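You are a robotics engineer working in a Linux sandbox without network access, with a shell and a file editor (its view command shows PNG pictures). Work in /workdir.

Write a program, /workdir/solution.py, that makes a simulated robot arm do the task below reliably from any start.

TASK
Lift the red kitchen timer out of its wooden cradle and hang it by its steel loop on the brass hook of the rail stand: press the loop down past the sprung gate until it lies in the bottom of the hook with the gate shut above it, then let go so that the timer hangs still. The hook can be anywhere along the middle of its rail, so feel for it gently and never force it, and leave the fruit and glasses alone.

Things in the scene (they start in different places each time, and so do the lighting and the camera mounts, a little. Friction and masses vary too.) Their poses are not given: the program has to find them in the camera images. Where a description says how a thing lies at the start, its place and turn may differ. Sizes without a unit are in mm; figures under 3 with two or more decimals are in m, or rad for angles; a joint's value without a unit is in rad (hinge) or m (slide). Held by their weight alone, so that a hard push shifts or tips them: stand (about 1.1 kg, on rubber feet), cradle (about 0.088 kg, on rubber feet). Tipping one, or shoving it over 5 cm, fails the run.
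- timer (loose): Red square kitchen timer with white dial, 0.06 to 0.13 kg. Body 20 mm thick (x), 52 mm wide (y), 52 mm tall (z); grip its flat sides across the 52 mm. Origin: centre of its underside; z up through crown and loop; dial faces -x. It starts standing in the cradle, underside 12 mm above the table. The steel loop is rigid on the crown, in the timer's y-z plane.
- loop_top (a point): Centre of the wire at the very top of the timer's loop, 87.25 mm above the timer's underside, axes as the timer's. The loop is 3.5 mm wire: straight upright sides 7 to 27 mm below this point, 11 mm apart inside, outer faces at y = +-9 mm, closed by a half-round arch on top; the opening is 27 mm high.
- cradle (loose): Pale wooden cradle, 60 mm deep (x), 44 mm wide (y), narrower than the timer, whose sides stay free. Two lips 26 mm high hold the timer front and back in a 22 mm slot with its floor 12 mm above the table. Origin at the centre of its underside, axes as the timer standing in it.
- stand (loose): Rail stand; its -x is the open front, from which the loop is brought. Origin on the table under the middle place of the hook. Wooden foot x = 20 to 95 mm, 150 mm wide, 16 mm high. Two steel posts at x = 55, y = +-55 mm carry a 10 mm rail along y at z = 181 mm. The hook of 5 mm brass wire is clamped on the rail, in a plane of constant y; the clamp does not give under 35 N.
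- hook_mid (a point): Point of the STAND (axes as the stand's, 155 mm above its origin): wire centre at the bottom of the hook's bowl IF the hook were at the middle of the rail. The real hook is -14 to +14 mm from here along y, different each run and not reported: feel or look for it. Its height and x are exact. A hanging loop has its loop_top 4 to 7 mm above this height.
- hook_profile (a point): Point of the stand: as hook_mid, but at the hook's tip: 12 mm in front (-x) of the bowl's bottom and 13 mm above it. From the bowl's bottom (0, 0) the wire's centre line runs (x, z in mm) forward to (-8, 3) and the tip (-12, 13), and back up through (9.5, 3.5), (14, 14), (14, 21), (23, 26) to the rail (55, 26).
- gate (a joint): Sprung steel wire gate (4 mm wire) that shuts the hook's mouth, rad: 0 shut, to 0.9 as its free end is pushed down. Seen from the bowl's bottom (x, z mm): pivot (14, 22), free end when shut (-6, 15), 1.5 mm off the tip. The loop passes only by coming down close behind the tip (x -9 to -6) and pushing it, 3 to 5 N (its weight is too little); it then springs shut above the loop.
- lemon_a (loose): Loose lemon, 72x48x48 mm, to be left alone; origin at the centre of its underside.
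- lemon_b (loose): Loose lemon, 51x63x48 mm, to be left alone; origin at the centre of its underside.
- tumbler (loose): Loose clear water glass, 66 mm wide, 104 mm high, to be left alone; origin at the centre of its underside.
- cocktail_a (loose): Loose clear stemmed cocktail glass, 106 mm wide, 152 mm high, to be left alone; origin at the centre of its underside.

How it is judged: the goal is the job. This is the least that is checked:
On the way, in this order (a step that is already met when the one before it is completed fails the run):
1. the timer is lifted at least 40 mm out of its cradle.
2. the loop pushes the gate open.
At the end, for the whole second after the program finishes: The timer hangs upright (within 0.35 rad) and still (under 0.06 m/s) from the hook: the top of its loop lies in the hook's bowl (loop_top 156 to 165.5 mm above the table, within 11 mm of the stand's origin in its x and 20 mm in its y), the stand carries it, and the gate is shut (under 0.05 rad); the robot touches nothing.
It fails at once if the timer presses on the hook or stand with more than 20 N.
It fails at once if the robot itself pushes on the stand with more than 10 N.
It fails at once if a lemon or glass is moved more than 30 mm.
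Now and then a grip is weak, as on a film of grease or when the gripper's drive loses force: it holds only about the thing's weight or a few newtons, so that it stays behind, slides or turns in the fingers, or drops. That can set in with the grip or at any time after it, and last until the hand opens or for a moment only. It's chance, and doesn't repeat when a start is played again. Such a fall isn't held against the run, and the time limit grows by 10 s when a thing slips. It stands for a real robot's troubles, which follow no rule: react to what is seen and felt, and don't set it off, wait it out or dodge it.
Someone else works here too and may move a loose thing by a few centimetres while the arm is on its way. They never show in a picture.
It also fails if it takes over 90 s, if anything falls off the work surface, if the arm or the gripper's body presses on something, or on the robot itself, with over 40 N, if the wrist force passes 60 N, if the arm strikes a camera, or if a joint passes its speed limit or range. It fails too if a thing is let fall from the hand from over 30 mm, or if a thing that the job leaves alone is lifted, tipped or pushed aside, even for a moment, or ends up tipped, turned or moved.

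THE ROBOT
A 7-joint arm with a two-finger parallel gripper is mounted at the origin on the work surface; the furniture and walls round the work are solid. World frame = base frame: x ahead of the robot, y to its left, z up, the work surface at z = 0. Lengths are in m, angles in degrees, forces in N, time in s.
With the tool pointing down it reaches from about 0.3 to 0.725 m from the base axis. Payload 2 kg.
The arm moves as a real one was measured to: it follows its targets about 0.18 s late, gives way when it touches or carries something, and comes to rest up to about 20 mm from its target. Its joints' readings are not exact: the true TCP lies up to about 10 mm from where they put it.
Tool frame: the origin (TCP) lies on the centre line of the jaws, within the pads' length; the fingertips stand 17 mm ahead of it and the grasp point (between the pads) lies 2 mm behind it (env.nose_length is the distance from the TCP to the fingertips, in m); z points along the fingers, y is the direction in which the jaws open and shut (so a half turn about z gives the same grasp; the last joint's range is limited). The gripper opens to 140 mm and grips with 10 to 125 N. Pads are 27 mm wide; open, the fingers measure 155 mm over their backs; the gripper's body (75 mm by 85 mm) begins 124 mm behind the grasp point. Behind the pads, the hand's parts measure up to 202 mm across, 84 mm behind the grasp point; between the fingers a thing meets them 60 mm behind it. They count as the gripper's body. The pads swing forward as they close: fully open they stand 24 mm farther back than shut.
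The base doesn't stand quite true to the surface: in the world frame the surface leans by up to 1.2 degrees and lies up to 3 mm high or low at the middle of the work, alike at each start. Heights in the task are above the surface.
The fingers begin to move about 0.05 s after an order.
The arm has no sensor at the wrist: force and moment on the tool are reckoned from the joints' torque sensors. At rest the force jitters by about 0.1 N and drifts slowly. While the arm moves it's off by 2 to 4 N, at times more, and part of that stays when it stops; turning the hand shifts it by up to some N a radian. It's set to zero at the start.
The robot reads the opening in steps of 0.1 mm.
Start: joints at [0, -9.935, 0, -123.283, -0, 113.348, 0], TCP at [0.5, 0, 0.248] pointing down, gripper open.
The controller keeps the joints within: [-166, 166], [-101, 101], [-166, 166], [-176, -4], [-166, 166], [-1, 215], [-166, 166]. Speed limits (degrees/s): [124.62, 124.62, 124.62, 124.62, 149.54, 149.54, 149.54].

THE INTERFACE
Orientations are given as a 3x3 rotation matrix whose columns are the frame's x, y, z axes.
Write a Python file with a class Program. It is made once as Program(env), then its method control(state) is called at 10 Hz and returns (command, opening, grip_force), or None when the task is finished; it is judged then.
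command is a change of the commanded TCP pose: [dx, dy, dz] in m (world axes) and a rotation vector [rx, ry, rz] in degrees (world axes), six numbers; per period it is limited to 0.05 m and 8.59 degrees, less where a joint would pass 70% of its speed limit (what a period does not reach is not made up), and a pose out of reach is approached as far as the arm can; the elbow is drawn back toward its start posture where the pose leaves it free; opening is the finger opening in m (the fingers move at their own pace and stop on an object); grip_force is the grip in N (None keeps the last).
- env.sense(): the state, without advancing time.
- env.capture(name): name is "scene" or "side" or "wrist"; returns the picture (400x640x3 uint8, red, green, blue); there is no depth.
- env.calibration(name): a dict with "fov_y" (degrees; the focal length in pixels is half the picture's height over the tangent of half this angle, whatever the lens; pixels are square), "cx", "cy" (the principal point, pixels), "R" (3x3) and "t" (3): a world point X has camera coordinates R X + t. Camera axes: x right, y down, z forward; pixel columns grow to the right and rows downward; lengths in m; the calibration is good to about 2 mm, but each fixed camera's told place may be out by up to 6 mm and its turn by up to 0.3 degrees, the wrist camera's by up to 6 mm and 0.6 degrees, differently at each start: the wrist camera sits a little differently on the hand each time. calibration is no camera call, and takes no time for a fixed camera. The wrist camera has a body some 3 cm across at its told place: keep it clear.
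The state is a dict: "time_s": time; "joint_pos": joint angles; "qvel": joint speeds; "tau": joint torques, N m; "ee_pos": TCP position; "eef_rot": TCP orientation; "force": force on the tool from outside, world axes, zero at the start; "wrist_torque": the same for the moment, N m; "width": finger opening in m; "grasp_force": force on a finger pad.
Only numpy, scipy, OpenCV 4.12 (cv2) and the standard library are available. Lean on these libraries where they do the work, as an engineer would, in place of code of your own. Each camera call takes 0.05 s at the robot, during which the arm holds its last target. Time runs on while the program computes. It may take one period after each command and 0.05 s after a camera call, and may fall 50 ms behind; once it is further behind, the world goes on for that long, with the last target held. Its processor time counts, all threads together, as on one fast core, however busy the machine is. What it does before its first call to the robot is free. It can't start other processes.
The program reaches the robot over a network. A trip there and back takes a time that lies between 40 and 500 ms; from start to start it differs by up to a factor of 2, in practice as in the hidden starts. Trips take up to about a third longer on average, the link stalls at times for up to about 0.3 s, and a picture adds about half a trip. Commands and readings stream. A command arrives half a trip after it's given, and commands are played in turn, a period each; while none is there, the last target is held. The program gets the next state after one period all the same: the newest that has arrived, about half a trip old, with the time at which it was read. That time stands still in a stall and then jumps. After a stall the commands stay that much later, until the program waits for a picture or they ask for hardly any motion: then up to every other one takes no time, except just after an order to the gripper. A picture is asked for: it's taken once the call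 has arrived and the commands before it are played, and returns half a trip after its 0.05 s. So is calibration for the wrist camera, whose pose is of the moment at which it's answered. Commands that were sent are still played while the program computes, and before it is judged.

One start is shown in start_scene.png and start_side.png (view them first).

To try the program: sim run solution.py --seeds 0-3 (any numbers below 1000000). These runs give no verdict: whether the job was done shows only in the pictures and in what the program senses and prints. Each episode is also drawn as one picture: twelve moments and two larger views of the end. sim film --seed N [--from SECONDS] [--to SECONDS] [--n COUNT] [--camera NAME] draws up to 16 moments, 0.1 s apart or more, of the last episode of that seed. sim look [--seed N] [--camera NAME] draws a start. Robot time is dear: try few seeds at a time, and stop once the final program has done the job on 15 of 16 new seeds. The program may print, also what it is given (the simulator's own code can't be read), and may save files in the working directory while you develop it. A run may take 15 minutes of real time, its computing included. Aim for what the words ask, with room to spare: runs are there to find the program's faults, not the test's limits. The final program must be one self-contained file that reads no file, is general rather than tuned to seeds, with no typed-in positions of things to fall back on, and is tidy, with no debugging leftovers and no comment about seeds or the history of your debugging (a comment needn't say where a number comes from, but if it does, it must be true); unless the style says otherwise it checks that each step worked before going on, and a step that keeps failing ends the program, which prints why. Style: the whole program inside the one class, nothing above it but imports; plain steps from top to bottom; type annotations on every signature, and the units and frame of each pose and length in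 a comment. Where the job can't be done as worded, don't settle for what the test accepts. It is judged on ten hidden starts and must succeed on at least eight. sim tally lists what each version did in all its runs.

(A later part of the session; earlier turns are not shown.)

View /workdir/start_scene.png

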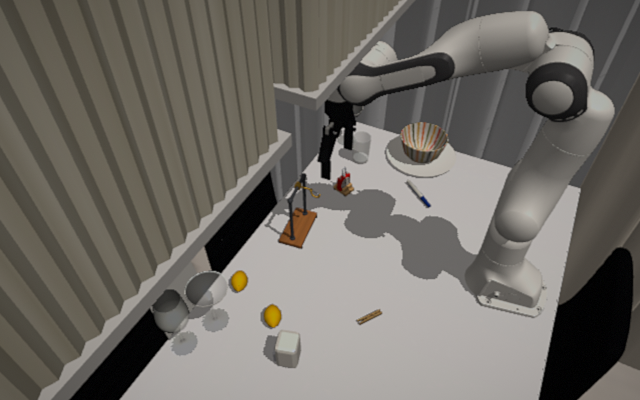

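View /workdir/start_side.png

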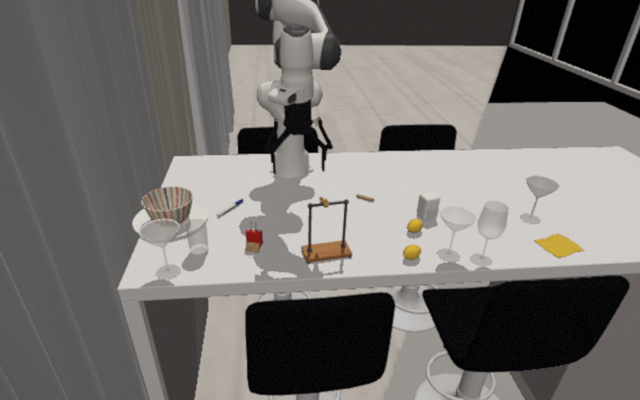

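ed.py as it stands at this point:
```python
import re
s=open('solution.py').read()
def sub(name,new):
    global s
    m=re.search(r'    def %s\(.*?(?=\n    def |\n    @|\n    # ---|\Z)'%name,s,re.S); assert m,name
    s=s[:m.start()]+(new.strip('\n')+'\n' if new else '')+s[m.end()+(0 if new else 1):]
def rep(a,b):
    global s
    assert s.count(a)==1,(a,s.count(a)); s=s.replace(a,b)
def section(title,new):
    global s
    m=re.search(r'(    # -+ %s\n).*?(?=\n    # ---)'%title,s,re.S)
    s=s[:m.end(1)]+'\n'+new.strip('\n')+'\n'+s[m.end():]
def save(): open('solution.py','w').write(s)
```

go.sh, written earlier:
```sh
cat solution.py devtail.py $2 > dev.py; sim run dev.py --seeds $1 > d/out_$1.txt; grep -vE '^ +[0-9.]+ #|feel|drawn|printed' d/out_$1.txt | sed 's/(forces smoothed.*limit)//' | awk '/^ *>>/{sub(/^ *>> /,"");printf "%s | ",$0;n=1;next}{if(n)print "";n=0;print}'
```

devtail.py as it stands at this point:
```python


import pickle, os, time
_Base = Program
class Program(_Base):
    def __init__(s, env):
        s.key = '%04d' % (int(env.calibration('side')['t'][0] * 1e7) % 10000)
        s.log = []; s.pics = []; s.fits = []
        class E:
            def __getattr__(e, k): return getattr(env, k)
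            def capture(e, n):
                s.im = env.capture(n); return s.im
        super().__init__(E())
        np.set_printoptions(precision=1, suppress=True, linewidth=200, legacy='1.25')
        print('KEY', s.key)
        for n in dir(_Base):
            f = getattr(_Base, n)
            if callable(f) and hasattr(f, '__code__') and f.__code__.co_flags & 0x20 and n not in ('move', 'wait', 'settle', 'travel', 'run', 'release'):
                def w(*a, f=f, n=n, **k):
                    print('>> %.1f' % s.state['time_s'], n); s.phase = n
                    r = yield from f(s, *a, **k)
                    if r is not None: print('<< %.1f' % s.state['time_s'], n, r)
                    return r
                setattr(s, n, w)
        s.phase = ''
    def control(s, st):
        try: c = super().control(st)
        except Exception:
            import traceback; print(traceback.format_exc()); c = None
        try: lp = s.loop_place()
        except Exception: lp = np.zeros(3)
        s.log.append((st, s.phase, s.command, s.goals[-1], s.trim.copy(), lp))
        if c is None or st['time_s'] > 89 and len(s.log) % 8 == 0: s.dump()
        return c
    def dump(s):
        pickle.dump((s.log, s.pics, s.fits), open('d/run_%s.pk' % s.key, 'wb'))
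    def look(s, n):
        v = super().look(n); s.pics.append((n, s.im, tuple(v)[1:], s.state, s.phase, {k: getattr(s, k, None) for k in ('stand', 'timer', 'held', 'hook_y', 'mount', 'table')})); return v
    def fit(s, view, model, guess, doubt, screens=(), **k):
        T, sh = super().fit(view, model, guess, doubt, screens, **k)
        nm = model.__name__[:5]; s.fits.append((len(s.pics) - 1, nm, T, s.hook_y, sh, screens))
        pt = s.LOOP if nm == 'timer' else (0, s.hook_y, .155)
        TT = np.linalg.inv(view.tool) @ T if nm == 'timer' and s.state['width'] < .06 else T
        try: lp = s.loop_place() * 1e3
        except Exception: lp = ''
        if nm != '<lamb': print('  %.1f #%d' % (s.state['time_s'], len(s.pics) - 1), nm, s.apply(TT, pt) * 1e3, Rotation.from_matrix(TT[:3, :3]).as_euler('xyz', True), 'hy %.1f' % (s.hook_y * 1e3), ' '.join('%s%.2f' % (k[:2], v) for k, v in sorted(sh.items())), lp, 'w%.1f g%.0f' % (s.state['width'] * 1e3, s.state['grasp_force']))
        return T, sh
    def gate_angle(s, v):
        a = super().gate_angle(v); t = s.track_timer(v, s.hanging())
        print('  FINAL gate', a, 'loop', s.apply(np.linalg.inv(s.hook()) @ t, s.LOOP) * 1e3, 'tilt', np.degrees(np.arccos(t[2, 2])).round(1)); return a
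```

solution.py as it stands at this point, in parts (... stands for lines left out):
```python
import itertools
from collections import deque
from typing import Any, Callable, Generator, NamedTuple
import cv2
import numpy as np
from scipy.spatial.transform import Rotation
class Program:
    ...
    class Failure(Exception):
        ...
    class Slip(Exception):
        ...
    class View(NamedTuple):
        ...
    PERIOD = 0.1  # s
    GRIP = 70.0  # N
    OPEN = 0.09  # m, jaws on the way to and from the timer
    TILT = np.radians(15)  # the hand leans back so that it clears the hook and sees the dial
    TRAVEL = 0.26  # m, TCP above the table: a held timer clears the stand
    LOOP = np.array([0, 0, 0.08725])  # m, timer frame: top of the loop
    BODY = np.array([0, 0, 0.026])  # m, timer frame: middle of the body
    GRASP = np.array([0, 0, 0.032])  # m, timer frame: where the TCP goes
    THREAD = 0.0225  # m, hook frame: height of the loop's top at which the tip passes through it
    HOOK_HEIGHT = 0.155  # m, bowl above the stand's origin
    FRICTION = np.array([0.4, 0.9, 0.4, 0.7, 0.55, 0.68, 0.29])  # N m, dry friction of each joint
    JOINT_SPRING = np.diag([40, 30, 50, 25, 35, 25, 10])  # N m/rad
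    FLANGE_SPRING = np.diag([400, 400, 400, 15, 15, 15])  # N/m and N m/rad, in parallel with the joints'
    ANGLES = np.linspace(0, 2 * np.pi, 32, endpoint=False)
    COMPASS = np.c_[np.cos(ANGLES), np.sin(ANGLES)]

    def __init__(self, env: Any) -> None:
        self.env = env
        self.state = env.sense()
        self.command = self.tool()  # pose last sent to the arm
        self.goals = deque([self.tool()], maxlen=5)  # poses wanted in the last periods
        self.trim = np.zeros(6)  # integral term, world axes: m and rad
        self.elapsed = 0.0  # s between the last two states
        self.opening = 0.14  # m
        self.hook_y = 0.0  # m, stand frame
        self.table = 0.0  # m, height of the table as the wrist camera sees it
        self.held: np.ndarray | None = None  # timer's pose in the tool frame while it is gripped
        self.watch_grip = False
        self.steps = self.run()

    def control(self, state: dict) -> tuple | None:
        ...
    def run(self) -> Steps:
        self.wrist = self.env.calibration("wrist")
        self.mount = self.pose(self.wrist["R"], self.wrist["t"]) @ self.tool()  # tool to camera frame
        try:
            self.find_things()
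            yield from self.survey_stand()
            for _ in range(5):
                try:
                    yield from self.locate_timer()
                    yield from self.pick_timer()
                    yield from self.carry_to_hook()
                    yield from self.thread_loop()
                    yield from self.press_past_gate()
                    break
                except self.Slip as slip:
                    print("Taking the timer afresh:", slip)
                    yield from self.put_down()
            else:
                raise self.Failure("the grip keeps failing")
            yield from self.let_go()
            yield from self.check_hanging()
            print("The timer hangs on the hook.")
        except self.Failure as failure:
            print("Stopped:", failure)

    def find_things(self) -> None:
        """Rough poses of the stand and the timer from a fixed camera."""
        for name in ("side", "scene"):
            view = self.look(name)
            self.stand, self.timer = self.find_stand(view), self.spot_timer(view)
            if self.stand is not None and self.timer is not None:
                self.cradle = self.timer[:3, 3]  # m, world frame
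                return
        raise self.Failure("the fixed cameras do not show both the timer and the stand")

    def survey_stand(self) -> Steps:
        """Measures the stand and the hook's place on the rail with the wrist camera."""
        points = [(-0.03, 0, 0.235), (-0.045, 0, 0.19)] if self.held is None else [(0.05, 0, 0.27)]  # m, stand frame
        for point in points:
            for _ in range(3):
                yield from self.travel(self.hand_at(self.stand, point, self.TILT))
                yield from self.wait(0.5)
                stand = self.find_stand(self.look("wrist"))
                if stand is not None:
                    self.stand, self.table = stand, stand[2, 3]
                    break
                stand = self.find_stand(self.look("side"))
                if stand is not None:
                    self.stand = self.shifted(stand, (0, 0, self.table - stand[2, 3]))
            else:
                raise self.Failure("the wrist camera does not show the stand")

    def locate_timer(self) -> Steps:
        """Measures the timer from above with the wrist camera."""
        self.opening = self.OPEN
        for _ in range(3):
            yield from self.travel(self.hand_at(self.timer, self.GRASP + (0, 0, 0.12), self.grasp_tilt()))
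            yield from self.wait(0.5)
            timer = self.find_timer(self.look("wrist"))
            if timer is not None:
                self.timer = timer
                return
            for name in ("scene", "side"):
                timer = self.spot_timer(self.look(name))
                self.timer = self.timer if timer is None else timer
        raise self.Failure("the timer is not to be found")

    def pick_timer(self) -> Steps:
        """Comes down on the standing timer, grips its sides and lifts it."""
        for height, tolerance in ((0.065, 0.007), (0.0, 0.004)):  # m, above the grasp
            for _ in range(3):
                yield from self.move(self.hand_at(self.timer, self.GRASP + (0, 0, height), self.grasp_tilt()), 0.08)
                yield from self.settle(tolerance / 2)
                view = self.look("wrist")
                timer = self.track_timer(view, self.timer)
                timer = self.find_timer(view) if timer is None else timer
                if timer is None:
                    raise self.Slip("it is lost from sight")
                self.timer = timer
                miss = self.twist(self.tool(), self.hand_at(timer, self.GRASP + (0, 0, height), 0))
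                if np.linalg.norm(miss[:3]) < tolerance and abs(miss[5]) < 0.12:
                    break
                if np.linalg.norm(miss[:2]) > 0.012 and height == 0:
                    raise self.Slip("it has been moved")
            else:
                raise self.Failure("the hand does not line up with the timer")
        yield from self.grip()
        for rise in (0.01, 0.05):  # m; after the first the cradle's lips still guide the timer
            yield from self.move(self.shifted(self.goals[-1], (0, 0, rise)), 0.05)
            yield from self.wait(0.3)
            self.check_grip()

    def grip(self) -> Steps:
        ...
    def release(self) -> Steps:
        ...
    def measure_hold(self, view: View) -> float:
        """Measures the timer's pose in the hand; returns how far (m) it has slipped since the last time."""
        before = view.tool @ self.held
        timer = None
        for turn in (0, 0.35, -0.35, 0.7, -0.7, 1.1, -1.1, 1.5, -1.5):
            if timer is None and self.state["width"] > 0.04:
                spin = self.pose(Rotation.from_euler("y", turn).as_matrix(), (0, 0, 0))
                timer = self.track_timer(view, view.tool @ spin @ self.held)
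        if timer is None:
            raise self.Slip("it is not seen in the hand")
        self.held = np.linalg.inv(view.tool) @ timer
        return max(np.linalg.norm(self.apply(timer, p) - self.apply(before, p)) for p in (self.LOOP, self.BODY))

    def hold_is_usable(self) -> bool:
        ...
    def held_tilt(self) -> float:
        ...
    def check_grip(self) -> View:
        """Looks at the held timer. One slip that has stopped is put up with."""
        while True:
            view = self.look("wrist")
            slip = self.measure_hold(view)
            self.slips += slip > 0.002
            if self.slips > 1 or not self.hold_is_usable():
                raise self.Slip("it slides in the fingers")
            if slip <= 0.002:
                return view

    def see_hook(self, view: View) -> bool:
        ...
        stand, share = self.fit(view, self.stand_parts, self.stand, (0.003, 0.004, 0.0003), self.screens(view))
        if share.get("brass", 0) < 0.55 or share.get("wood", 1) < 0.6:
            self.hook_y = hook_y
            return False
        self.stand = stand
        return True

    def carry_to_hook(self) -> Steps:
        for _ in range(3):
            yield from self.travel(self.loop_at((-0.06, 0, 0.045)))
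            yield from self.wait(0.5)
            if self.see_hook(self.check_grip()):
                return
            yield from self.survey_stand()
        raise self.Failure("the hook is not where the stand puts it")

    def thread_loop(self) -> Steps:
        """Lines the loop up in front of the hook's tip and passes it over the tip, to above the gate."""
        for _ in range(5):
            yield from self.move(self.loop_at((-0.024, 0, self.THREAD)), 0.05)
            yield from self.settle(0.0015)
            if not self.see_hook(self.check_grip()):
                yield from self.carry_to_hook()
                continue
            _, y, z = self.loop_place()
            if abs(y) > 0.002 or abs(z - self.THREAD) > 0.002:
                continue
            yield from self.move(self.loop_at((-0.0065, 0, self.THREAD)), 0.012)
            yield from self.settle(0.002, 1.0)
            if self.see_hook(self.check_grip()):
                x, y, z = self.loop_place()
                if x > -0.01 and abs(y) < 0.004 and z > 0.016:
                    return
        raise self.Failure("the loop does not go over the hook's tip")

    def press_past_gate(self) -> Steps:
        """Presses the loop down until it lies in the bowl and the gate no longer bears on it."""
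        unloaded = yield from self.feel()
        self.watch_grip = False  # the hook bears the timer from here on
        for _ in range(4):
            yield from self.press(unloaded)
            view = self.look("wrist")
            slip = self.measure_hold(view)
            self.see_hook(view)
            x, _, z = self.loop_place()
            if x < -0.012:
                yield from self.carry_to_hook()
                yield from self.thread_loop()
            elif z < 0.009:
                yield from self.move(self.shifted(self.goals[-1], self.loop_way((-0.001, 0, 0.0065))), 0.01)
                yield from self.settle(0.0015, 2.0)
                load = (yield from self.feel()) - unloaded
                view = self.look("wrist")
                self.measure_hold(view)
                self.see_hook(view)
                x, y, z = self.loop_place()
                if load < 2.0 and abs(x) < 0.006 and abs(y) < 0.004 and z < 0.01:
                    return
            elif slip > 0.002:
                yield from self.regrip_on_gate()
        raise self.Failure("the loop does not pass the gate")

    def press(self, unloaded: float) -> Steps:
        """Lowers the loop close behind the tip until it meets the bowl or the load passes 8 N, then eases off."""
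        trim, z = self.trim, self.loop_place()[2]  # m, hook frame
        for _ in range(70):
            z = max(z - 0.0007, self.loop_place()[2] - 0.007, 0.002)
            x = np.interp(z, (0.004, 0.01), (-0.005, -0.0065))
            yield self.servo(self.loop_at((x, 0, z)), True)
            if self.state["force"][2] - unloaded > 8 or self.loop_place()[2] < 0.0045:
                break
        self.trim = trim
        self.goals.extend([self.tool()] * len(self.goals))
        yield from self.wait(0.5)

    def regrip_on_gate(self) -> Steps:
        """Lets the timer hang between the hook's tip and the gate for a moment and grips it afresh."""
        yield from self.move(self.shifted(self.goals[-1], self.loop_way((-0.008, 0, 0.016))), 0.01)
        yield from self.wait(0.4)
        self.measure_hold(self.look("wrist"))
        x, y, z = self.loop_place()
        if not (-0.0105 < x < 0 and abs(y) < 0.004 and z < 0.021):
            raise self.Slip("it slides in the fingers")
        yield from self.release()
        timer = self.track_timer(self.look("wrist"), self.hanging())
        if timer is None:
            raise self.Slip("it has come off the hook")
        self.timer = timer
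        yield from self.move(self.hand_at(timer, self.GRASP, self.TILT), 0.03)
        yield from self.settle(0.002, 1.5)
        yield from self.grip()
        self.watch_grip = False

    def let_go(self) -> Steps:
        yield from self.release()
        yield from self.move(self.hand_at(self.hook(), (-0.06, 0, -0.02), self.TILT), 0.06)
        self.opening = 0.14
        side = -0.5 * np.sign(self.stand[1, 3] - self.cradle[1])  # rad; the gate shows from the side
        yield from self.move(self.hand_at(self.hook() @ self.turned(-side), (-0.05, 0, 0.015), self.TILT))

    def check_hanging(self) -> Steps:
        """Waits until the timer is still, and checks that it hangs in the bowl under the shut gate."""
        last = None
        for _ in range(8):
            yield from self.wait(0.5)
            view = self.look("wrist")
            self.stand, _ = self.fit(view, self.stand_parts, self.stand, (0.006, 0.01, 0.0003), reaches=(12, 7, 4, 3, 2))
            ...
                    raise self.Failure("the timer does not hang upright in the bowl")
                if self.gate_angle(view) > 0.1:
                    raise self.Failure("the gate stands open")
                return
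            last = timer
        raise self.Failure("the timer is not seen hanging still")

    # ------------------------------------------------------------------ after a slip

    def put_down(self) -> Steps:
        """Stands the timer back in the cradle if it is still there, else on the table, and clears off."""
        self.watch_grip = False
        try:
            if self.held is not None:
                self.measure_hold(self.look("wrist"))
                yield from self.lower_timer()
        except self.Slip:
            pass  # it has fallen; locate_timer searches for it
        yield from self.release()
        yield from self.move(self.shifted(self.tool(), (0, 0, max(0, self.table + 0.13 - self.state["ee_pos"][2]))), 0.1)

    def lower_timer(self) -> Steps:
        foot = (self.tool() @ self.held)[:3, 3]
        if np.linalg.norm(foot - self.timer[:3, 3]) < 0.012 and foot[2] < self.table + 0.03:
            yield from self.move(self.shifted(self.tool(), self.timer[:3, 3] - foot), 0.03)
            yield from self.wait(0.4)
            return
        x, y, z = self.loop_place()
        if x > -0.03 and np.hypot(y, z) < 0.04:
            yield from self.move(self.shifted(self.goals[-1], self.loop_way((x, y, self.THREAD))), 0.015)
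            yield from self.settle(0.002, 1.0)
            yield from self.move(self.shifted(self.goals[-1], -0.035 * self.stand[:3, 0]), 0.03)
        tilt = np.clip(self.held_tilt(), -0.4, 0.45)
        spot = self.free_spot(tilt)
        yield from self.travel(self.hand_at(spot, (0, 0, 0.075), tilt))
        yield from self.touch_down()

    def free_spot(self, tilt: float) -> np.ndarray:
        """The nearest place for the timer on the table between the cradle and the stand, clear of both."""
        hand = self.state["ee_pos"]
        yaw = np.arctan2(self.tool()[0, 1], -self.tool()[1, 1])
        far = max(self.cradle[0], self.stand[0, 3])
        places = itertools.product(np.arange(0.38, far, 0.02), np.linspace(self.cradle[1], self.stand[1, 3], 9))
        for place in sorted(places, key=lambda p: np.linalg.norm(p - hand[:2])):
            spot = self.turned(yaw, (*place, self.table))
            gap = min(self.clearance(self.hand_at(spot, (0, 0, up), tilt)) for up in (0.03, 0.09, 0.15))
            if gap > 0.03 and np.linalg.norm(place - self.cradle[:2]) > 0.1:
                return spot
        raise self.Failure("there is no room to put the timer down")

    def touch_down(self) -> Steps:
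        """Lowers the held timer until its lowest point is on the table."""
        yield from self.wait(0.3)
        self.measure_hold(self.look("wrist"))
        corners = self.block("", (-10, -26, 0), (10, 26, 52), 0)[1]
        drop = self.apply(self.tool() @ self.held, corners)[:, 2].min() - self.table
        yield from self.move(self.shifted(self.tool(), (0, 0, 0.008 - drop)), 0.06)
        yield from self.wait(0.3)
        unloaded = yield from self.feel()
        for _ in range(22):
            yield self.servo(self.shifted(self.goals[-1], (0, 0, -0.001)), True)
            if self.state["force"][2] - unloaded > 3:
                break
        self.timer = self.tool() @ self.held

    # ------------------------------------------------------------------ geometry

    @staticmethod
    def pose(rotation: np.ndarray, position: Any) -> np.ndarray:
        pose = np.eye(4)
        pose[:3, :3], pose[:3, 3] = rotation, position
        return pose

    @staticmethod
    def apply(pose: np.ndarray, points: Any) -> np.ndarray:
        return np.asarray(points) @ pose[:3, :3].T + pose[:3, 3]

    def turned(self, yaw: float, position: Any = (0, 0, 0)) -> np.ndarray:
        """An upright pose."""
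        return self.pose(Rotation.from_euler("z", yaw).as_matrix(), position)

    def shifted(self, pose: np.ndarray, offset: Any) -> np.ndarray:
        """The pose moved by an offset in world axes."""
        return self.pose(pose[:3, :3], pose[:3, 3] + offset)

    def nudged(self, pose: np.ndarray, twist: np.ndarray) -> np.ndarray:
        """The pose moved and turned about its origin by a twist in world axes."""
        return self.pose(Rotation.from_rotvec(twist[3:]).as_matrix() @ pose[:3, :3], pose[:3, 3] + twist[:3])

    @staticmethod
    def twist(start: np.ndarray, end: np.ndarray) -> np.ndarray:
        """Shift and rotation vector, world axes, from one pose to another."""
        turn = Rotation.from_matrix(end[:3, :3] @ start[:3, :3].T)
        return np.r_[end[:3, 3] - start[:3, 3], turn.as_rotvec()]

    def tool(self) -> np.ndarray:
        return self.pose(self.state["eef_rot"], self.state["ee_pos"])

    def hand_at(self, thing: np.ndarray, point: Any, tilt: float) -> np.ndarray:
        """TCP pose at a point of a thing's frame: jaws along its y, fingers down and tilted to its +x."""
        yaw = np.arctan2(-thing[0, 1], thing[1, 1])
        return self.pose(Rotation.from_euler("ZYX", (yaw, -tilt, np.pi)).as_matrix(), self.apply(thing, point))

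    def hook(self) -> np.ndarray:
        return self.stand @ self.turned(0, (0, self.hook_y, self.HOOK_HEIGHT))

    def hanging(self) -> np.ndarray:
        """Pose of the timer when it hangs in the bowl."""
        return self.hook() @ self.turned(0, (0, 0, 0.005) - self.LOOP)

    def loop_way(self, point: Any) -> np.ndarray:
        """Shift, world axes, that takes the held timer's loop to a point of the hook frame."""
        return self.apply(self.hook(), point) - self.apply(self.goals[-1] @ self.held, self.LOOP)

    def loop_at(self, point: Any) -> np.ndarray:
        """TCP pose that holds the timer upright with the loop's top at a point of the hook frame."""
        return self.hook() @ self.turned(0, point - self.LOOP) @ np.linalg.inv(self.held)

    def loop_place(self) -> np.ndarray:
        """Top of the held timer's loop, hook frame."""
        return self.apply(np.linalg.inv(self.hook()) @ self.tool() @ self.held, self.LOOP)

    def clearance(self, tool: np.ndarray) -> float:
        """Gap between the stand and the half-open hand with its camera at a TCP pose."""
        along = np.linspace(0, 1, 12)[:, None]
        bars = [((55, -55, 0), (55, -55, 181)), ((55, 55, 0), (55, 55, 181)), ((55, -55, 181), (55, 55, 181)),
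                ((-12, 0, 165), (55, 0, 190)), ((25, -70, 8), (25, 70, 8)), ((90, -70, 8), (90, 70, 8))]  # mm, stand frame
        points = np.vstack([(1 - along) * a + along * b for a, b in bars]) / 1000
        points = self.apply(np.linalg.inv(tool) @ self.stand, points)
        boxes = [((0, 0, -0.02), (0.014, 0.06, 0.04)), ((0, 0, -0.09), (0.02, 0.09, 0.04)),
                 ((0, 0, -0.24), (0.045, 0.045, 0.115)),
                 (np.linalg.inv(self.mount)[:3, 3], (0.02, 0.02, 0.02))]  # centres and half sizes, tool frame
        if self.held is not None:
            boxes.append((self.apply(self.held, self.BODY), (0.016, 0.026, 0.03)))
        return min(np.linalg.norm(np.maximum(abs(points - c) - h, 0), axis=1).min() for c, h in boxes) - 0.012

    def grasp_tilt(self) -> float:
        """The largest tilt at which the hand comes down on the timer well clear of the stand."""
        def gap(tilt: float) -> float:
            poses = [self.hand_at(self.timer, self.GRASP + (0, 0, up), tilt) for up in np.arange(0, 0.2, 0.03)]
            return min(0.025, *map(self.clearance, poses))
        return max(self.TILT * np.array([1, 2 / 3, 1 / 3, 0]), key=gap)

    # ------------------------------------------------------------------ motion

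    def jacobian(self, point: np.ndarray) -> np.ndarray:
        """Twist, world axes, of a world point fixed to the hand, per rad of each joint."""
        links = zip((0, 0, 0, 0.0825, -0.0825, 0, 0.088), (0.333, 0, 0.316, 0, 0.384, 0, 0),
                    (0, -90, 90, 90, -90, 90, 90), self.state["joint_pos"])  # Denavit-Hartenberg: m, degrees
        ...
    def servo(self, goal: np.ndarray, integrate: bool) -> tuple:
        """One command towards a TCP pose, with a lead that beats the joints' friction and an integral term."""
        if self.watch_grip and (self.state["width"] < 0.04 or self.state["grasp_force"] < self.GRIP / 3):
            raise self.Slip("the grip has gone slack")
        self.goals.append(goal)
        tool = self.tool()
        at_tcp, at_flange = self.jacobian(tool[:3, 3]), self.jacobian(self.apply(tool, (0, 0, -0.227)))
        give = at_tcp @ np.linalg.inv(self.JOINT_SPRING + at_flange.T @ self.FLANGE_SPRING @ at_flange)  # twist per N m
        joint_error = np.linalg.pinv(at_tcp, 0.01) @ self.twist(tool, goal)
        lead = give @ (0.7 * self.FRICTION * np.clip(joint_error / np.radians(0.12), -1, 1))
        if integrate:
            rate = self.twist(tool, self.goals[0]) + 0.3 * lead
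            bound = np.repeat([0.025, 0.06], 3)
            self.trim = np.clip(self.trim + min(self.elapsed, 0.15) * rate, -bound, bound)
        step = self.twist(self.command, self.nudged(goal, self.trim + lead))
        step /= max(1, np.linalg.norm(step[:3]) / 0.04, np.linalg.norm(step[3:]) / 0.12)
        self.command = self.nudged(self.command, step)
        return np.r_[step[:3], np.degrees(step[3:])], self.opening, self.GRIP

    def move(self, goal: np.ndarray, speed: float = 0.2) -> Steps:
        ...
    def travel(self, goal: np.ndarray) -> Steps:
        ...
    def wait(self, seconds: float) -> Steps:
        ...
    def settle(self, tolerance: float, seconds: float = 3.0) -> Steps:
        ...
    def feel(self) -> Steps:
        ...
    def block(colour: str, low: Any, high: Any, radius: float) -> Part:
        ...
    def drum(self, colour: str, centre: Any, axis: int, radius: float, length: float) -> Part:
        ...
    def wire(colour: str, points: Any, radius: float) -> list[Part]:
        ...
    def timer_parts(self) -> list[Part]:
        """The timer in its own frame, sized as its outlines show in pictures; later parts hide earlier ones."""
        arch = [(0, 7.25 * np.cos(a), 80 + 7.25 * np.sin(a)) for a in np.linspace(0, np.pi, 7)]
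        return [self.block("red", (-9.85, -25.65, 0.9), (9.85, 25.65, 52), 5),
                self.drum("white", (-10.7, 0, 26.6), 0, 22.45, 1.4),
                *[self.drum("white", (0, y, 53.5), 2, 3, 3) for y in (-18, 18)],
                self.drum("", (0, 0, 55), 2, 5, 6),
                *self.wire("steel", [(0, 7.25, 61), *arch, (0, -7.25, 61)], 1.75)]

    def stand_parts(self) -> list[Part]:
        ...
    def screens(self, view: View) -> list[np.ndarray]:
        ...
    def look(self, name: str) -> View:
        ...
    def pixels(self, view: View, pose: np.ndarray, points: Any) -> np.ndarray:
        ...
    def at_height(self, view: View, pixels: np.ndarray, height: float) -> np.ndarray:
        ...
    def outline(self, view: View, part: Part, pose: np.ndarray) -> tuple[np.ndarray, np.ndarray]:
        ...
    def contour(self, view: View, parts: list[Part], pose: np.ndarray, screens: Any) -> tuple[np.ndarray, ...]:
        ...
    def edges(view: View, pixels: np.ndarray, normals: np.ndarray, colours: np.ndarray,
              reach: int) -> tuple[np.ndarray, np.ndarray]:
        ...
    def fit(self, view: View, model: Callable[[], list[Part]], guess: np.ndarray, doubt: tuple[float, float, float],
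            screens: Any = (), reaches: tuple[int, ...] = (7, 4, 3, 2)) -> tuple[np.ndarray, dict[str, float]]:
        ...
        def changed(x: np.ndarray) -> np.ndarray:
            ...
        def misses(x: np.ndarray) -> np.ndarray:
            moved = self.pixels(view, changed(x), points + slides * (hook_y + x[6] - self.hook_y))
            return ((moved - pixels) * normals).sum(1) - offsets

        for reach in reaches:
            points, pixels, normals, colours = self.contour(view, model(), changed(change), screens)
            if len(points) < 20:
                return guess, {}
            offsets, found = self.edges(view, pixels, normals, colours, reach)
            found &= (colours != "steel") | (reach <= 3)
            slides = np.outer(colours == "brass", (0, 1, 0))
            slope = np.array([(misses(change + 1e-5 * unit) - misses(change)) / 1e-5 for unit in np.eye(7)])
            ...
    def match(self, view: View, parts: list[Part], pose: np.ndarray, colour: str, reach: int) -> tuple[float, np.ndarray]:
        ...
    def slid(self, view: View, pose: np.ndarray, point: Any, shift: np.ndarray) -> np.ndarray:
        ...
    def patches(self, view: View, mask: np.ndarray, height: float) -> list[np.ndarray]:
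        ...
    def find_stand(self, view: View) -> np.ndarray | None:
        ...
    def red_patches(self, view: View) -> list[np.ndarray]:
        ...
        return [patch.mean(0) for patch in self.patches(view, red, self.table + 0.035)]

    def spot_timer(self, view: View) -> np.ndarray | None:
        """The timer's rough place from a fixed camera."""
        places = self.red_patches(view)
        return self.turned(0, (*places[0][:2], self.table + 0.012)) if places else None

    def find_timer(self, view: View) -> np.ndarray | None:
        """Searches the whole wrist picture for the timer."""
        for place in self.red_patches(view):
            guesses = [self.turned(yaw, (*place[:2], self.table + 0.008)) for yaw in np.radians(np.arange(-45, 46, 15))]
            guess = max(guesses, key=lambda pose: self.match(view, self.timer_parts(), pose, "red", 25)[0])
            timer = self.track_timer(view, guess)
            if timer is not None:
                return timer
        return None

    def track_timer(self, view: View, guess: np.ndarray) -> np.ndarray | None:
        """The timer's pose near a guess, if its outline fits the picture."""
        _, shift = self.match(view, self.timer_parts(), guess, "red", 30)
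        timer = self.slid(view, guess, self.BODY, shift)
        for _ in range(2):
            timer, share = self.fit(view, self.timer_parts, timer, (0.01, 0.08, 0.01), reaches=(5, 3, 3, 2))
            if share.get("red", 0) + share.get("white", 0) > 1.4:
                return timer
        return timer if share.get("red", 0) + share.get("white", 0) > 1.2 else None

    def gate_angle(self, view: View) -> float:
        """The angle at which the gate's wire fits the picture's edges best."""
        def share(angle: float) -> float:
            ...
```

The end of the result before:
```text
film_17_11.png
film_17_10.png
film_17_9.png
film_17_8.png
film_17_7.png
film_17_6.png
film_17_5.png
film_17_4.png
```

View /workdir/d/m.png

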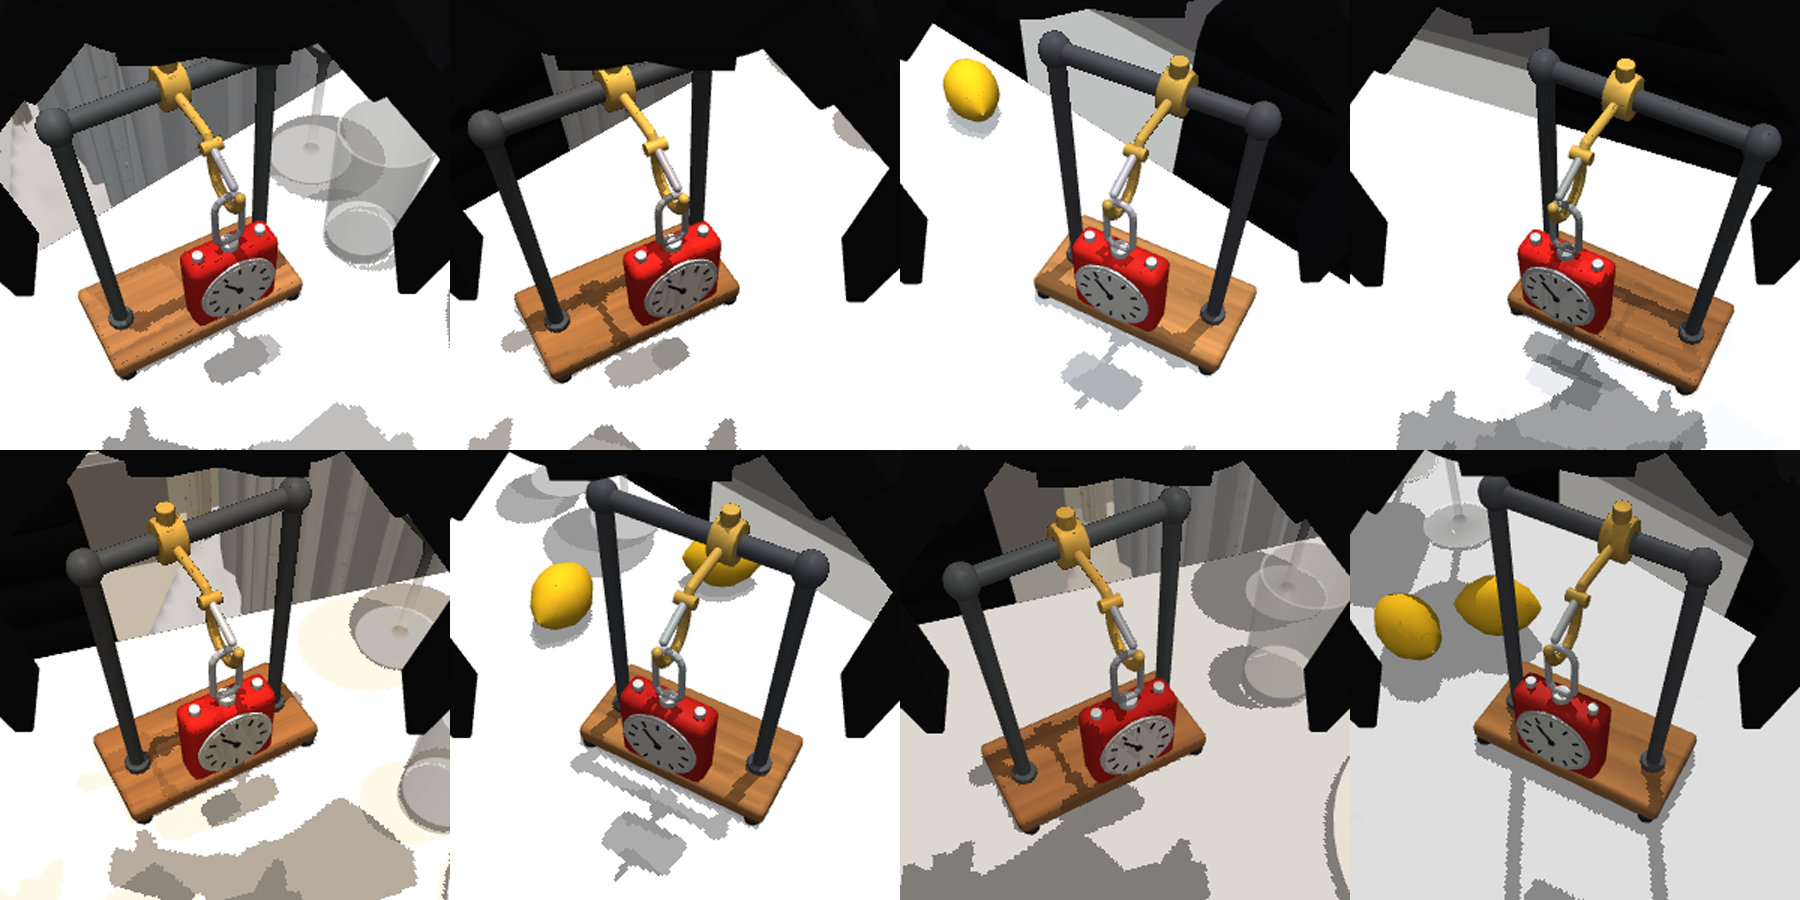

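```bash
cd /workdir; python3 - <<'E'
from ed import *
rep('''                    yield from self.locate_timer()
''','''                    yield from self.locate_timer()
                    if self.timer[2, 2] < 0.5:
                        yield from self.stand_timer_up()
                        yield from self.locate_timer()
''')
rep("        self.watch_grip = False\n        self.steps","        self.watch_grip = False\n        self.dial = True  # False when the timer's back faces the hand and stands in for its -x side\n        self.steps")
sub('locate_timer','''
    def locate_timer(self) -> Steps:
        """Measures the timer from above with the wrist camera."""
        self.opening = self.OPEN
        for _ in range(3):
            hovers = [self.hand_at(self.timer, self.GRASP + (0, 0, up), self.grasp_tilt()) for up in (0.12, 0.17, 0.22)]
            yield from self.travel(max(hovers, key=lambda pose: min(self.clearance(pose), 0.03)))
            yield from self.wait(0.5)
            timer = self.find_timer(self.look("wrist"))
            if timer is not None:
                self.timer = timer
                return
            self.spot_timer()
        raise self.Failure("the timer is not to be found standing or lying flat")
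''')
sub('find_things','''
    def find_things(self) -> None:
        """Rough poses of the stand and the timer from the fixed cameras."""
        self.spot_timer()
        self.cradle = self.timer[:3, 3]  # m, world frame
        self.spot_stand()
''')
sub('spot_timer','''
    def spot_timer(self) -> None:
        """Takes the timer's rough place from a fixed camera."""
        for name in ("side", "scene"):
            places = self.red_patches(self.look(name))
            if places:
                self.timer = self.turned(0, (*places[0][:2], self.table + 0.012))
                return
        raise self.Failure("the fixed cameras do not show the timer")

    def spot_stand(self) -> None:
        """Takes the stand's rough pose from a fixed camera."""
        for name in ("side", "scene"):
            stand = self.find_stand(self.look(name))
            if stand is not None:
                self.stand = self.shifted(stand, (0, 0, self.table - stand[2, 3]))
                return
        raise self.Failure("the fixed cameras do not show the stand")
''')
rep('''                stand = self.find_stand(self.look("side"))
                if stand is not None:
                    self.stand = self.shifted(stand, (0, 0, self.table - stand[2, 3]))
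''','''                self.spot_stand()
''')
rep('''                if timer is None:
                    raise self.Slip("it is lost from sight")''','''                if timer is None or timer[2, 2] < 0.9:
                    raise self.Slip("it no longer stands where it did")''')
rep('''            if self.see_hook(self.check_grip()):
                x, y, z = self.loop_place()
                if x > -0.01 and abs(y) < 0.004 and z > 0.016:
                    return
''','''            view = self.look("wrist")
            slip = self.measure_hold(view)
            if self.see_hook(view) and self.loop_is_threaded():
                self.watch_grip = False  # the hook bears the timer from here on
                if slip > 0.002:
                    yield from self.regrip_on_gate()
                return
            if slip > 0.002:
                raise self.Slip("it slides in the fingers")
''')
rep("        self.watch_grip = False  # the hook bears the timer from here on\n        for _ in range(4):","        for _ in range(4):")
rep('''            if x < -0.012:
                yield from self.carry_to_hook()
                yield from self.thread_loop()
            elif z < 0.009:''','''            if x < -0.012:
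                raise self.Slip("the loop has come off the hook's tip")
            if z < 0.009:''')
rep("(-0.005, -0.0065))","(-0.005, -0.007))")
rep('''    def loop_at(''','''    def loop_is_threaded(self) -> bool:
        """Whether the held loop's top is behind the hook's tip and on or above the gate."""
        x, y, z = self.loop_place()
        return -0.0105 < x < 0.002 and abs(y) < 0.004 and 0.009 < z < 0.027

    def loop_at(''')
sub('regrip_on_gate','''
    def regrip_on_gate(self) -> Steps:
        """Lets the timer hang between the hook's tip and the gate for a moment and grips it afresh."""
        notch = np.array([-0.008, 0, 0.0165])  # m, hook frame
        yield from self.move(self.shifted(self.goals[-1], self.loop_way(notch)), 0.01)
        yield from self.settle(0.0015, 1.0)
        self.measure_hold(self.look("wrist"))
        if not self.loop_is_threaded():
            raise self.Slip("it slides in the fingers")
        grasp = self.GRASP + (0, self.held[1, 3], 0)  # keeps the jaws centred as they were
        yield from self.release()
        yield from self.wait(0.5)
        timer = self.track_timer(self.look("wrist"), self.hook() @ self.turned(0, notch - self.LOOP))
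        if timer is None:
            raise self.Slip("it has come off the hook")
        self.timer = timer
        yield from self.move(self.hand_at(timer, grasp, self.TILT), 0.03)
        yield from self.settle(0.002, 1.5)
        yield from self.grip()
        self.watch_grip = False
''')
sub('let_go','''
    def let_go(self) -> Steps:
        """Opens the jaws, backs off and turns the hand to see the gate from the side."""
        yield from self.release()
        yield from self.move(self.hand_at(self.hook(), (-0.06, 0, -0.02), self.TILT), 0.06)
        self.opening = 0.14
        turn = 0.5 * np.sign(self.stand[1, 3])  # swings the hand towards the middle of the table
        yield from self.move(self.hand_at(self.hook() @ self.turned(turn), (-0.05, 0, 0.02), self.TILT))
''')
section('after a slip','''
    def put_down(self) -> Steps:
        """Puts the timer down if it is still in the hand, opens the jaws and clears off."""
        self.watch_grip, placed = False, False
        try:
            if self.held is not None:
                self.measure_hold(self.look("wrist"))
                yield from self.lower_timer()
                placed = self.timer[2, 2] > 0.95
        except self.Slip:
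            pass  # it has fallen
        yield from self.release()
        yield from self.rise(0.13)
        if not placed:
            yield from self.wait(0.5)
            self.spot_timer()

    def rise(self, height: float) -> Steps:
        """Straight up until the TCP is at least a height above the table."""
        goal = self.goals[-1]
        yield from self.move(self.shifted(goal, (0, 0, max(0, self.table + height - goal[2, 3]))), 0.12)

    def lower_timer(self) -> Steps:
        """Lowers the timer back where it stood if it has hardly left, else onto a free spot of the table."""
        foot = (self.tool() @ self.held)[:3, 3]
        way = self.timer[:3, 3] - foot
        if np.linalg.norm(way[:2]) < 0.005 and foot[2] < self.table + 0.026:
            yield from self.move(self.shifted(self.tool(), way), 0.03)
            yield from self.wait(0.4)
            return
        x, y, z = self.loop_place()
        if x > -0.02 and np.hypot(y, z) < 0.04:
            if x > -0.012:
                yield from self.move(self.shifted(self.goals[-1], self.loop_way((x, y, self.THREAD))), 0.015)
                yield from self.settle(0.002, 1.0)
            yield from self.move(self.shifted(self.goals[-1], -0.035 * self.stand[:3, 0]), 0.03)
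        yaw = np.arctan2(self.tool()[0, 1], -self.tool()[1, 1])
        tilt = np.clip(self.held_tilt(), -0.4, 0.4)
        for spot in self.free_spots(yaw, self.state["ee_pos"]):
            yield from self.rise(0.1)
            yield from self.travel(self.hand_at(spot, (0, 0, 0.09), tilt))
            yield from self.set_on_table()
            return
        raise self.Failure("there is no room to put the timer down")

    def free_spots(self, yaw: float, near: np.ndarray) -> Generator[np.ndarray, None, None]:
        """Upright poses on the table, nearest first, where the timer can be gripped clear of stand and cradle."""
        places = itertools.product(np.arange(0.4, 0.61, 0.04), np.linspace(-0.18, 0.18, 10))  # m, world frame
        for place in sorted(places, key=lambda p: np.linalg.norm(p - near[:2])):
            spot = self.turned(yaw, (*place, self.table))
            if np.linalg.norm(place - self.cradle[:2]) > 0.11 and all(
                    self.clearance(self.hand_at(spot, (0, 0, up), self.TILT)) > 0.03 for up in (0.03, 0.09, 0.15)):
                yield spot

    def set_on_table(self) -> Steps:
        """Lowers the held timer until it meets the table."""
        yield from self.wait(0.4)
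        self.measure_hold(self.look("wrist"))
        corners = self.block("", (-10, -26, 0), (10, 26, 52), 0)[1]
        gap = self.apply(self.tool() @ self.held, corners)[:, 2].min() - self.table
        yield from self.move(self.shifted(self.tool(), (0, 0, 0.006 - gap)), 0.06)
        yield from self.touch_table()
        self.timer = self.tool() @ self.held

    def touch_table(self) -> Steps:
        """Creeps down until the hand feels the table, 25 mm at most, and rests there."""
        yield from self.wait(0.3)
        unloaded, trim = (yield from self.feel()), self.trim
        for _ in range(25):
            yield self.servo(self.shifted(self.goals[-1], (0, 0, -0.001)), True)
            if self.state["force"][2] - unloaded > 3.5:
                break
        self.hold_here(trim)

    def stand_timer_up(self) -> Steps:
        """Grips the lying timer from its loop's end, turns it upright and stands it on the table."""
        grasp, spot = self.plan_righting()
        yield from self.rise(self.TRAVEL)
        yield from self.move(self.above(self.timer @ grasp))
        yield from self.move(self.shifted(self.timer @ grasp, (0, 0, 0.05)))
        yield from self.settle(0.003, 1.0)
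        timer = self.track_timer(self.look("wrist"), self.timer)
        if timer is None:
            raise self.Slip("it no longer lies where it did")
        self.timer, self.opening = timer, 0.075
        yield from self.move(self.shifted(timer @ grasp, (0, 0, 0.004)), 0.06)
        yield from self.touch_table()
        yield from self.move(self.shifted(self.goals[-1], (0, 0, 0.006)), 0.02)
        yield from self.grip()
        self.watch_grip = False
        yield from self.rise(self.TRAVEL)
        upright = spot @ np.linalg.inv(self.held)
        yield from self.move(self.above(upright))
        yield from self.move(self.shifted(upright, (0, 0, 0.04)))
        yield from self.settle(0.003, 1.0)
        yield from self.set_on_table()
        yield from self.release()
        yield from self.rise(self.TRAVEL)

    def above(self, pose: np.ndarray) -> np.ndarray:
        """The TCP pose at travelling height."""
        return self.shifted(pose, (0, 0, self.table + self.TRAVEL - pose[2, 3]))

    def plan_righting(self) -> tuple[np.ndarray, np.ndarray]:
        """A grasp (TCP pose in the timer's frame) and an upright pose between which the arm can turn the timer."""
        spots = [spot for yaw in (1.5, -1.5, 1.1, -1.1)
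                 for spot in itertools.islice(self.free_spots(yaw, np.array([0.5, 0.1 * np.sign(yaw)])), 0, 12, 2)]
        for tilt, flip in itertools.product(np.radians([55, 62, 48]), (0, np.pi)):
            grasp = self.hand_at(np.eye(4), (-0.012, 0, 0.032), tilt) @ self.turned(flip)
            pick = self.timer @ grasp
            joints = self.rehearse(self.state["joint_pos"], [self.above(self.tool()), self.above(pick), pick, self.above(pick)])
            for spot in spots if joints is not None else ():
                place = spot @ grasp
                if self.rehearse(joints, [self.above(place), place]) is not None:
                    return grasp, spot
        raise self.Failure("the timer has fallen where the arm cannot stand it up")

    def rehearse(self, joints: np.ndarray, poses: list[np.ndarray]) -> np.ndarray | None:
        """The joints (degrees) after straight moves through TCP poses; None if the arm cannot make them safely."""
        for goal in poses:
            start = self.kinematics(joints, self.FLANGE)[0]
            way = self.twist(start, goal)
            for s in np.linspace(0, 1, int(np.linalg.norm(way * (25, 25, 25, 6, 6, 6))) + 2)[1:]:
                target = self.nudged(start, way * s)
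                for _ in range(3):
                    reached, jacobian = self.kinematics(joints, self.FLANGE)
                    miss = self.twist(reached, target)
                    joints = joints + np.degrees(np.linalg.pinv(jacobian, 0.02) @ miss)
                wrist = self.apply(target, (0, 0, -0.3))
                if (np.linalg.norm(miss) > 0.003 or (joints < self.JOINT_RANGE[0] + 4).any()
                        or (joints > self.JOINT_RANGE[1] - 4).any() or self.clearance(target) < 0.008
                        or (abs(wrist[1]) > 0.27 and wrist[2] < 0.27)):  # tall things stand to the sides
                    return None
        return joints
''')
rep('''        self.trim = trim
        self.goals.extend([self.tool()] * len(self.goals))
        yield from self.wait(0.5)''','''        self.hold_here(trim)
        yield from self.wait(0.5)''')
rep('''    def feel(''','''    def hold_here(self, trim: np.ndarray) -> None:
        """Ends a push: the present pose becomes the goal and the integral term is put back."""
        self.trim = trim
        self.goals.extend([self.tool()] * self.goals.maxlen)

    def feel(''')
sub('jacobian','''
    def kinematics(self, joints: np.ndarray, ahead: float) -> tuple[np.ndarray, np.ndarray]:
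        """Pose and Jacobian (world axes, per rad) of a point ahead of the flange, for joints in degrees."""
        turns = Rotation.from_euler("XZ", np.c_[self.LINKS[:, 2], joints], degrees=True).as_matrix()
        links = [self.pose(turn, turn[:, 2] * d + (a, 0, 0)) for turn, (a, d, _) in zip(turns, self.LINKS)]
        frames = np.array(list(itertools.accumulate(links, np.matmul)))
        end = frames[-1] @ self.turned(0, (0, 0, 0.107 + ahead))
        axes = frames[:, :3, 2]
        return end, np.c_[np.cross(axes, end[:3, 3] - frames[:, :3, 3]), axes].T
''')
rep("self.jacobian(tool[:3, 3]), self.jacobian(self.apply(tool, (0, 0, -0.227)))",'(self.kinematics(self.state["joint_pos"], ahead)[1] for ahead in (self.FLANGE, 0.0))')
rep("    FRICTION =",'''    FLANGE = 0.227  # m, from the flange to the TCP
    LINKS = np.array([(0, 0.333, 0), (0, 0, -90), (0, 0.316, 90), (0.0825, 0, 90), (-0.0825, 0.384, -90),
                      (0, 0, 90), (0.088, 0, 90)])  # Denavit-Hartenberg a (m), d (m), alpha (degrees)
    JOINT_RANGE = np.array([(-166, -101, -166, -176, -166, -1, -166), (166, 101, 166, -4, 166, 215, 166)])  # degrees
    FRICTION =''')
rep("((0, 0, -0.24), (0.045, 0.045, 0.115)),","((0, 0, -0.18), (0.045, 0.045, 0.055)), ((0, 0, -0.32), (0.07, 0.07, 0.085)),")
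rep('''                self.drum("white", (-10.7, 0, 26.6), 0, 22.45, 1.4),''','''                *([self.drum("white", (-10.7, 0, 26.6), 0, 22.45, 1.4)] if self.dial else []),''')
sub('find_timer','''
    def find_timer(self, view: View) -> np.ndarray | None:
        """Searches the whole wrist picture for the timer, standing or lying flat; sets dial."""
        heading = np.arctan2(view.tool[0, 1], -view.tool[1, 1])
        standing = [self.turned(heading + yaw, (0, 0, 0.006)) for yaw in np.radians(np.arange(-75, 76, 15))]
        flat = self.pose(Rotation.from_euler("y", np.pi / 2).as_matrix(), (-0.026, 0, 0.01))
        lying = [self.turned(yaw) @ flat for yaw in np.radians(np.arange(0, 360, 15))]
        for place in self.red_patches(view):
            for self.dial, poses, tries in ((True, standing, 1), (True, lying, 8), (False, standing + lying, 10)):
                guesses = [self.shifted(pose, (*place[:2], self.table)) for pose in poses]
                guesses.sort(key=lambda pose: -self.match(view, self.timer_parts(), pose, "red", 25)[0])
                timer, score = max((self.fit_timer(view, guess) for guess in guesses[:tries]), key=lambda fit: fit[1])
                if score > 0 and max(timer[2, 2], -timer[2, 0]) > 0.94:
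                    return timer
        self.dial = True
        return None
''')
sub('track_timer','''
    def fit_timer(self, view: View, guess: np.ndarray) -> tuple[np.ndarray, float]:
        """The timer's pose near a guess, and a score that is 0 if its outline does not fit the picture."""
        _, shift = self.match(view, self.timer_parts(), guess, "red", 30)
        timer = self.slid(view, guess, self.BODY, shift)
        for _ in range(2):
            timer, share = self.fit(view, self.timer_parts, timer, (0.01, 0.08, 0.01), reaches=(5, 3, 3, 2))
            body = (share.get("red", 0) + share.get("white" if self.dial else "red", 0)) / 2
            if body > 0.72:
                break
        return timer, body + share.get("steel", 0) if body > 0.6 else 0.0

    def track_timer(self, view: View, guess: np.ndarray) -> np.ndarray | None:
        timer, score = self.fit_timer(view, guess)
        return timer if score > 0 else None
''')
save()
E
cat > inj_slack.py <<'E'
    def servo(s, goal, integrate):
        if s.phase == 'carry_to_hook':
            s.cnt = getattr(s, 'cnt', 0) + 1
            if s.cnt == 12: raise s.Slip('INJECTED')
        return super().servo(goal, integrate)
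E
cat > inj_gate.py <<'E'
    def measure_hold(s, v):
        r = super().measure_hold(v)
        if s.phase == 'thread_loop' and s.loop_place()[0] > -.012 and not hasattr(s, 'did'): s.did = 1; return .005
        return r
E
cat > inj_drop.py <<'E'
    def servo(s, goal, integrate):
        c = super().servo(goal, integrate)
        if s.phase == 'carry_to_hook' and not hasattr(s, 'did'):
            s.cnt = getattr(s, 'cnt', 0) + 1
            if s.cnt >= 13: c = (c[0], .06, c[2])
            if s.cnt == 13: s.watch_grip = False
            if s.cnt == 17: s.did = 1; s.watch_grip = True
        return c
E
sed -i "s/if nm != '<lamb':/if nm != '<lamb':/" devtail.py
sh go.sh 12-13 inj_slack.py; sh go.sh 14-15 inj_gate.py;  sh go.sh 16-18 inj_drop.py
```

```text
seed 12: ran (58.97 s, 0.24 s of it while the program computed)
  peaks : {'wrist_N': 6.92, 'joint_speed': 0.4}
    KEY 2853
0.5 survey_stand | 4.7 locate_timer | 9.3 pick_timer | 13.2 grip | 16.9 carry_to_hook | 
    Taking the timer afresh: INJECTED
18.0 put_down | 18.2 lower_timer | 18.2 free_spots | 18.2 rise | 19.4 set_on_table | 20.9 touch_table | 24.1 rise | 25.0 locate_timer | 26.0 pick_timer | 29.1 grip | 36.7 carry_to_hook | 41.5 thread_loop | 46.7 press_past_gate | 47.0 press | 53.2 let_go | 56.0 check_hanging | 
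      FINAL gate 0.0 loop [0.4 0.3 3.4] tilt 1.1
    The timer hangs on the hook.
seed 13: ran (51.97 s, 0.28 s of it while the program computed)
  peaks : {'wrist_N': 5.42, 'joint_speed': 0.44}; upsets: ['stand was moved 32 mm at 1.4 s']
    KEY 8057
0.7 survey_stand | 3.4 locate_timer | 6.7 pick_timer | 10.9 grip | 14.9 carry_to_hook | 
    Taking the timer afresh: INJECTED
16.1 put_down | 16.4 lower_timer | 16.4 free_spots | 16.4 rise | 17.6 set_on_table | 19.2 touch_table | 22.3 rise | 23.1 locate_timer | 24.3 pick_timer | 27.6 grip | 31.6 carry_to_hook | 35.5 thread_loop | 40.4 press_past_gate | 40.6 press | 46.1 let_go | 48.9 check_hanging | 
      FINAL gate 0.0 loop [-0.1 -0.4  4.5] tilt 1.0
    The timer hangs on the hook.
2 run
seed 14: ran (6.32 s, 0.05 s of it while the program computed)
  peaks : {'wrist_N': 1.69, 'joint_speed': 0.21}
    KEY 6781
0.6 survey_stand | 
    Stopped: the wrist camera does not show the stand
seed 15: ran (6.33 s, 0.19 s of it while the program computed)
  peaks : {'wrist_N': 1.77, 'joint_speed': 0.26}
    KEY 6640
0.5 survey_stand | 
    Stopped: the wrist camera does not show the stand
2 run
seed 16: stopped at 90.00 s: out of time (90.0 s, 1.64 s of it while the program computed)
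  peaks : {'wrist_N': 6.83, 'joint_speed': 0.61}; upsets: ['stand was moved 20 mm at 1.5 s']
    KEY 7560
0.8 survey_stand | 6.0 locate_timer | 9.2 pick_timer | 14.7 grip | 18.6 carry_to_hook | 
    Taking the timer afresh: the grip has gone slack
20.3 put_down | 21.7 rise | 22.8 locate_timer | 25.1 stand_timer_up | 25.1 free_spots | 25.1 free_spots | 25.1 free_spots | 25.1 free_spots | 25.1 rise | 
    Taking the timer afresh: it no longer lies where it did
30.4 put_down | 31.2 rise | 32.5 locate_timer | 35.6 stand_timer_up | 35.6 free_spots | 35.6 free_spots | 35.6 free_spots | 35.6 free_spots | 35.6 rise | 41.6 touch_table | 44.4 grip | 45.9 rise | 53.2 set_on_table | 54.6 touch_table | 57.7 rise | 59.6 locate_timer | 61.8 pick_timer | 67.4 grip | 71.4 carry_to_hook | 75.8 thread_loop | 80.9 press_past_gate | 81.2 press | 87.6 let_go | 
seed 17: ran (22.29 s, 0.92 s of it while the program computed)
  peaks : {'wrist_N': 3.81, 'joint_speed': 0.31}
    KEY 5839
0.5 survey_stand | 3.8 locate_timer | 7.8 pick_timer | 11.5 grip | 15.2 carry_to_hook | 
    Taking the timer afresh: the grip has gone slack
16.9 put_down | 18.2 rise | 19.1 locate_timer | 20.4 stand_timer_up | 20.4 free_spots | 20.4 free_spots | 20.4 free_spots | 20.4 free_spots | 
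    Stopped: the timer has fallen where the arm cannot stand it up
seed 18: ran (21.92 s, 0.72 s of it while the program computed)
  peaks : {'wrist_N': 4.76, 'joint_speed': 0.38}; upsets: ['stand was moved 35 mm at 1.4 s']
    KEY 7810
0.7 survey_stand | 3.3 locate_timer | 6.5 pick_timer | 10.4 grip | 14.2 carry_to_hook | 
    Taking the timer afresh: the grip has gone slack
15.9 put_down | 17.2 rise | 18.2 locate_timer | 20.2 stand_timer_up | 20.2 free_spots | 20.2 free_spots | 20.2 free_spots | 20.2 free_spots | 
    Stopped: the timer has fallen where the arm cannot stand it up
3 run
```

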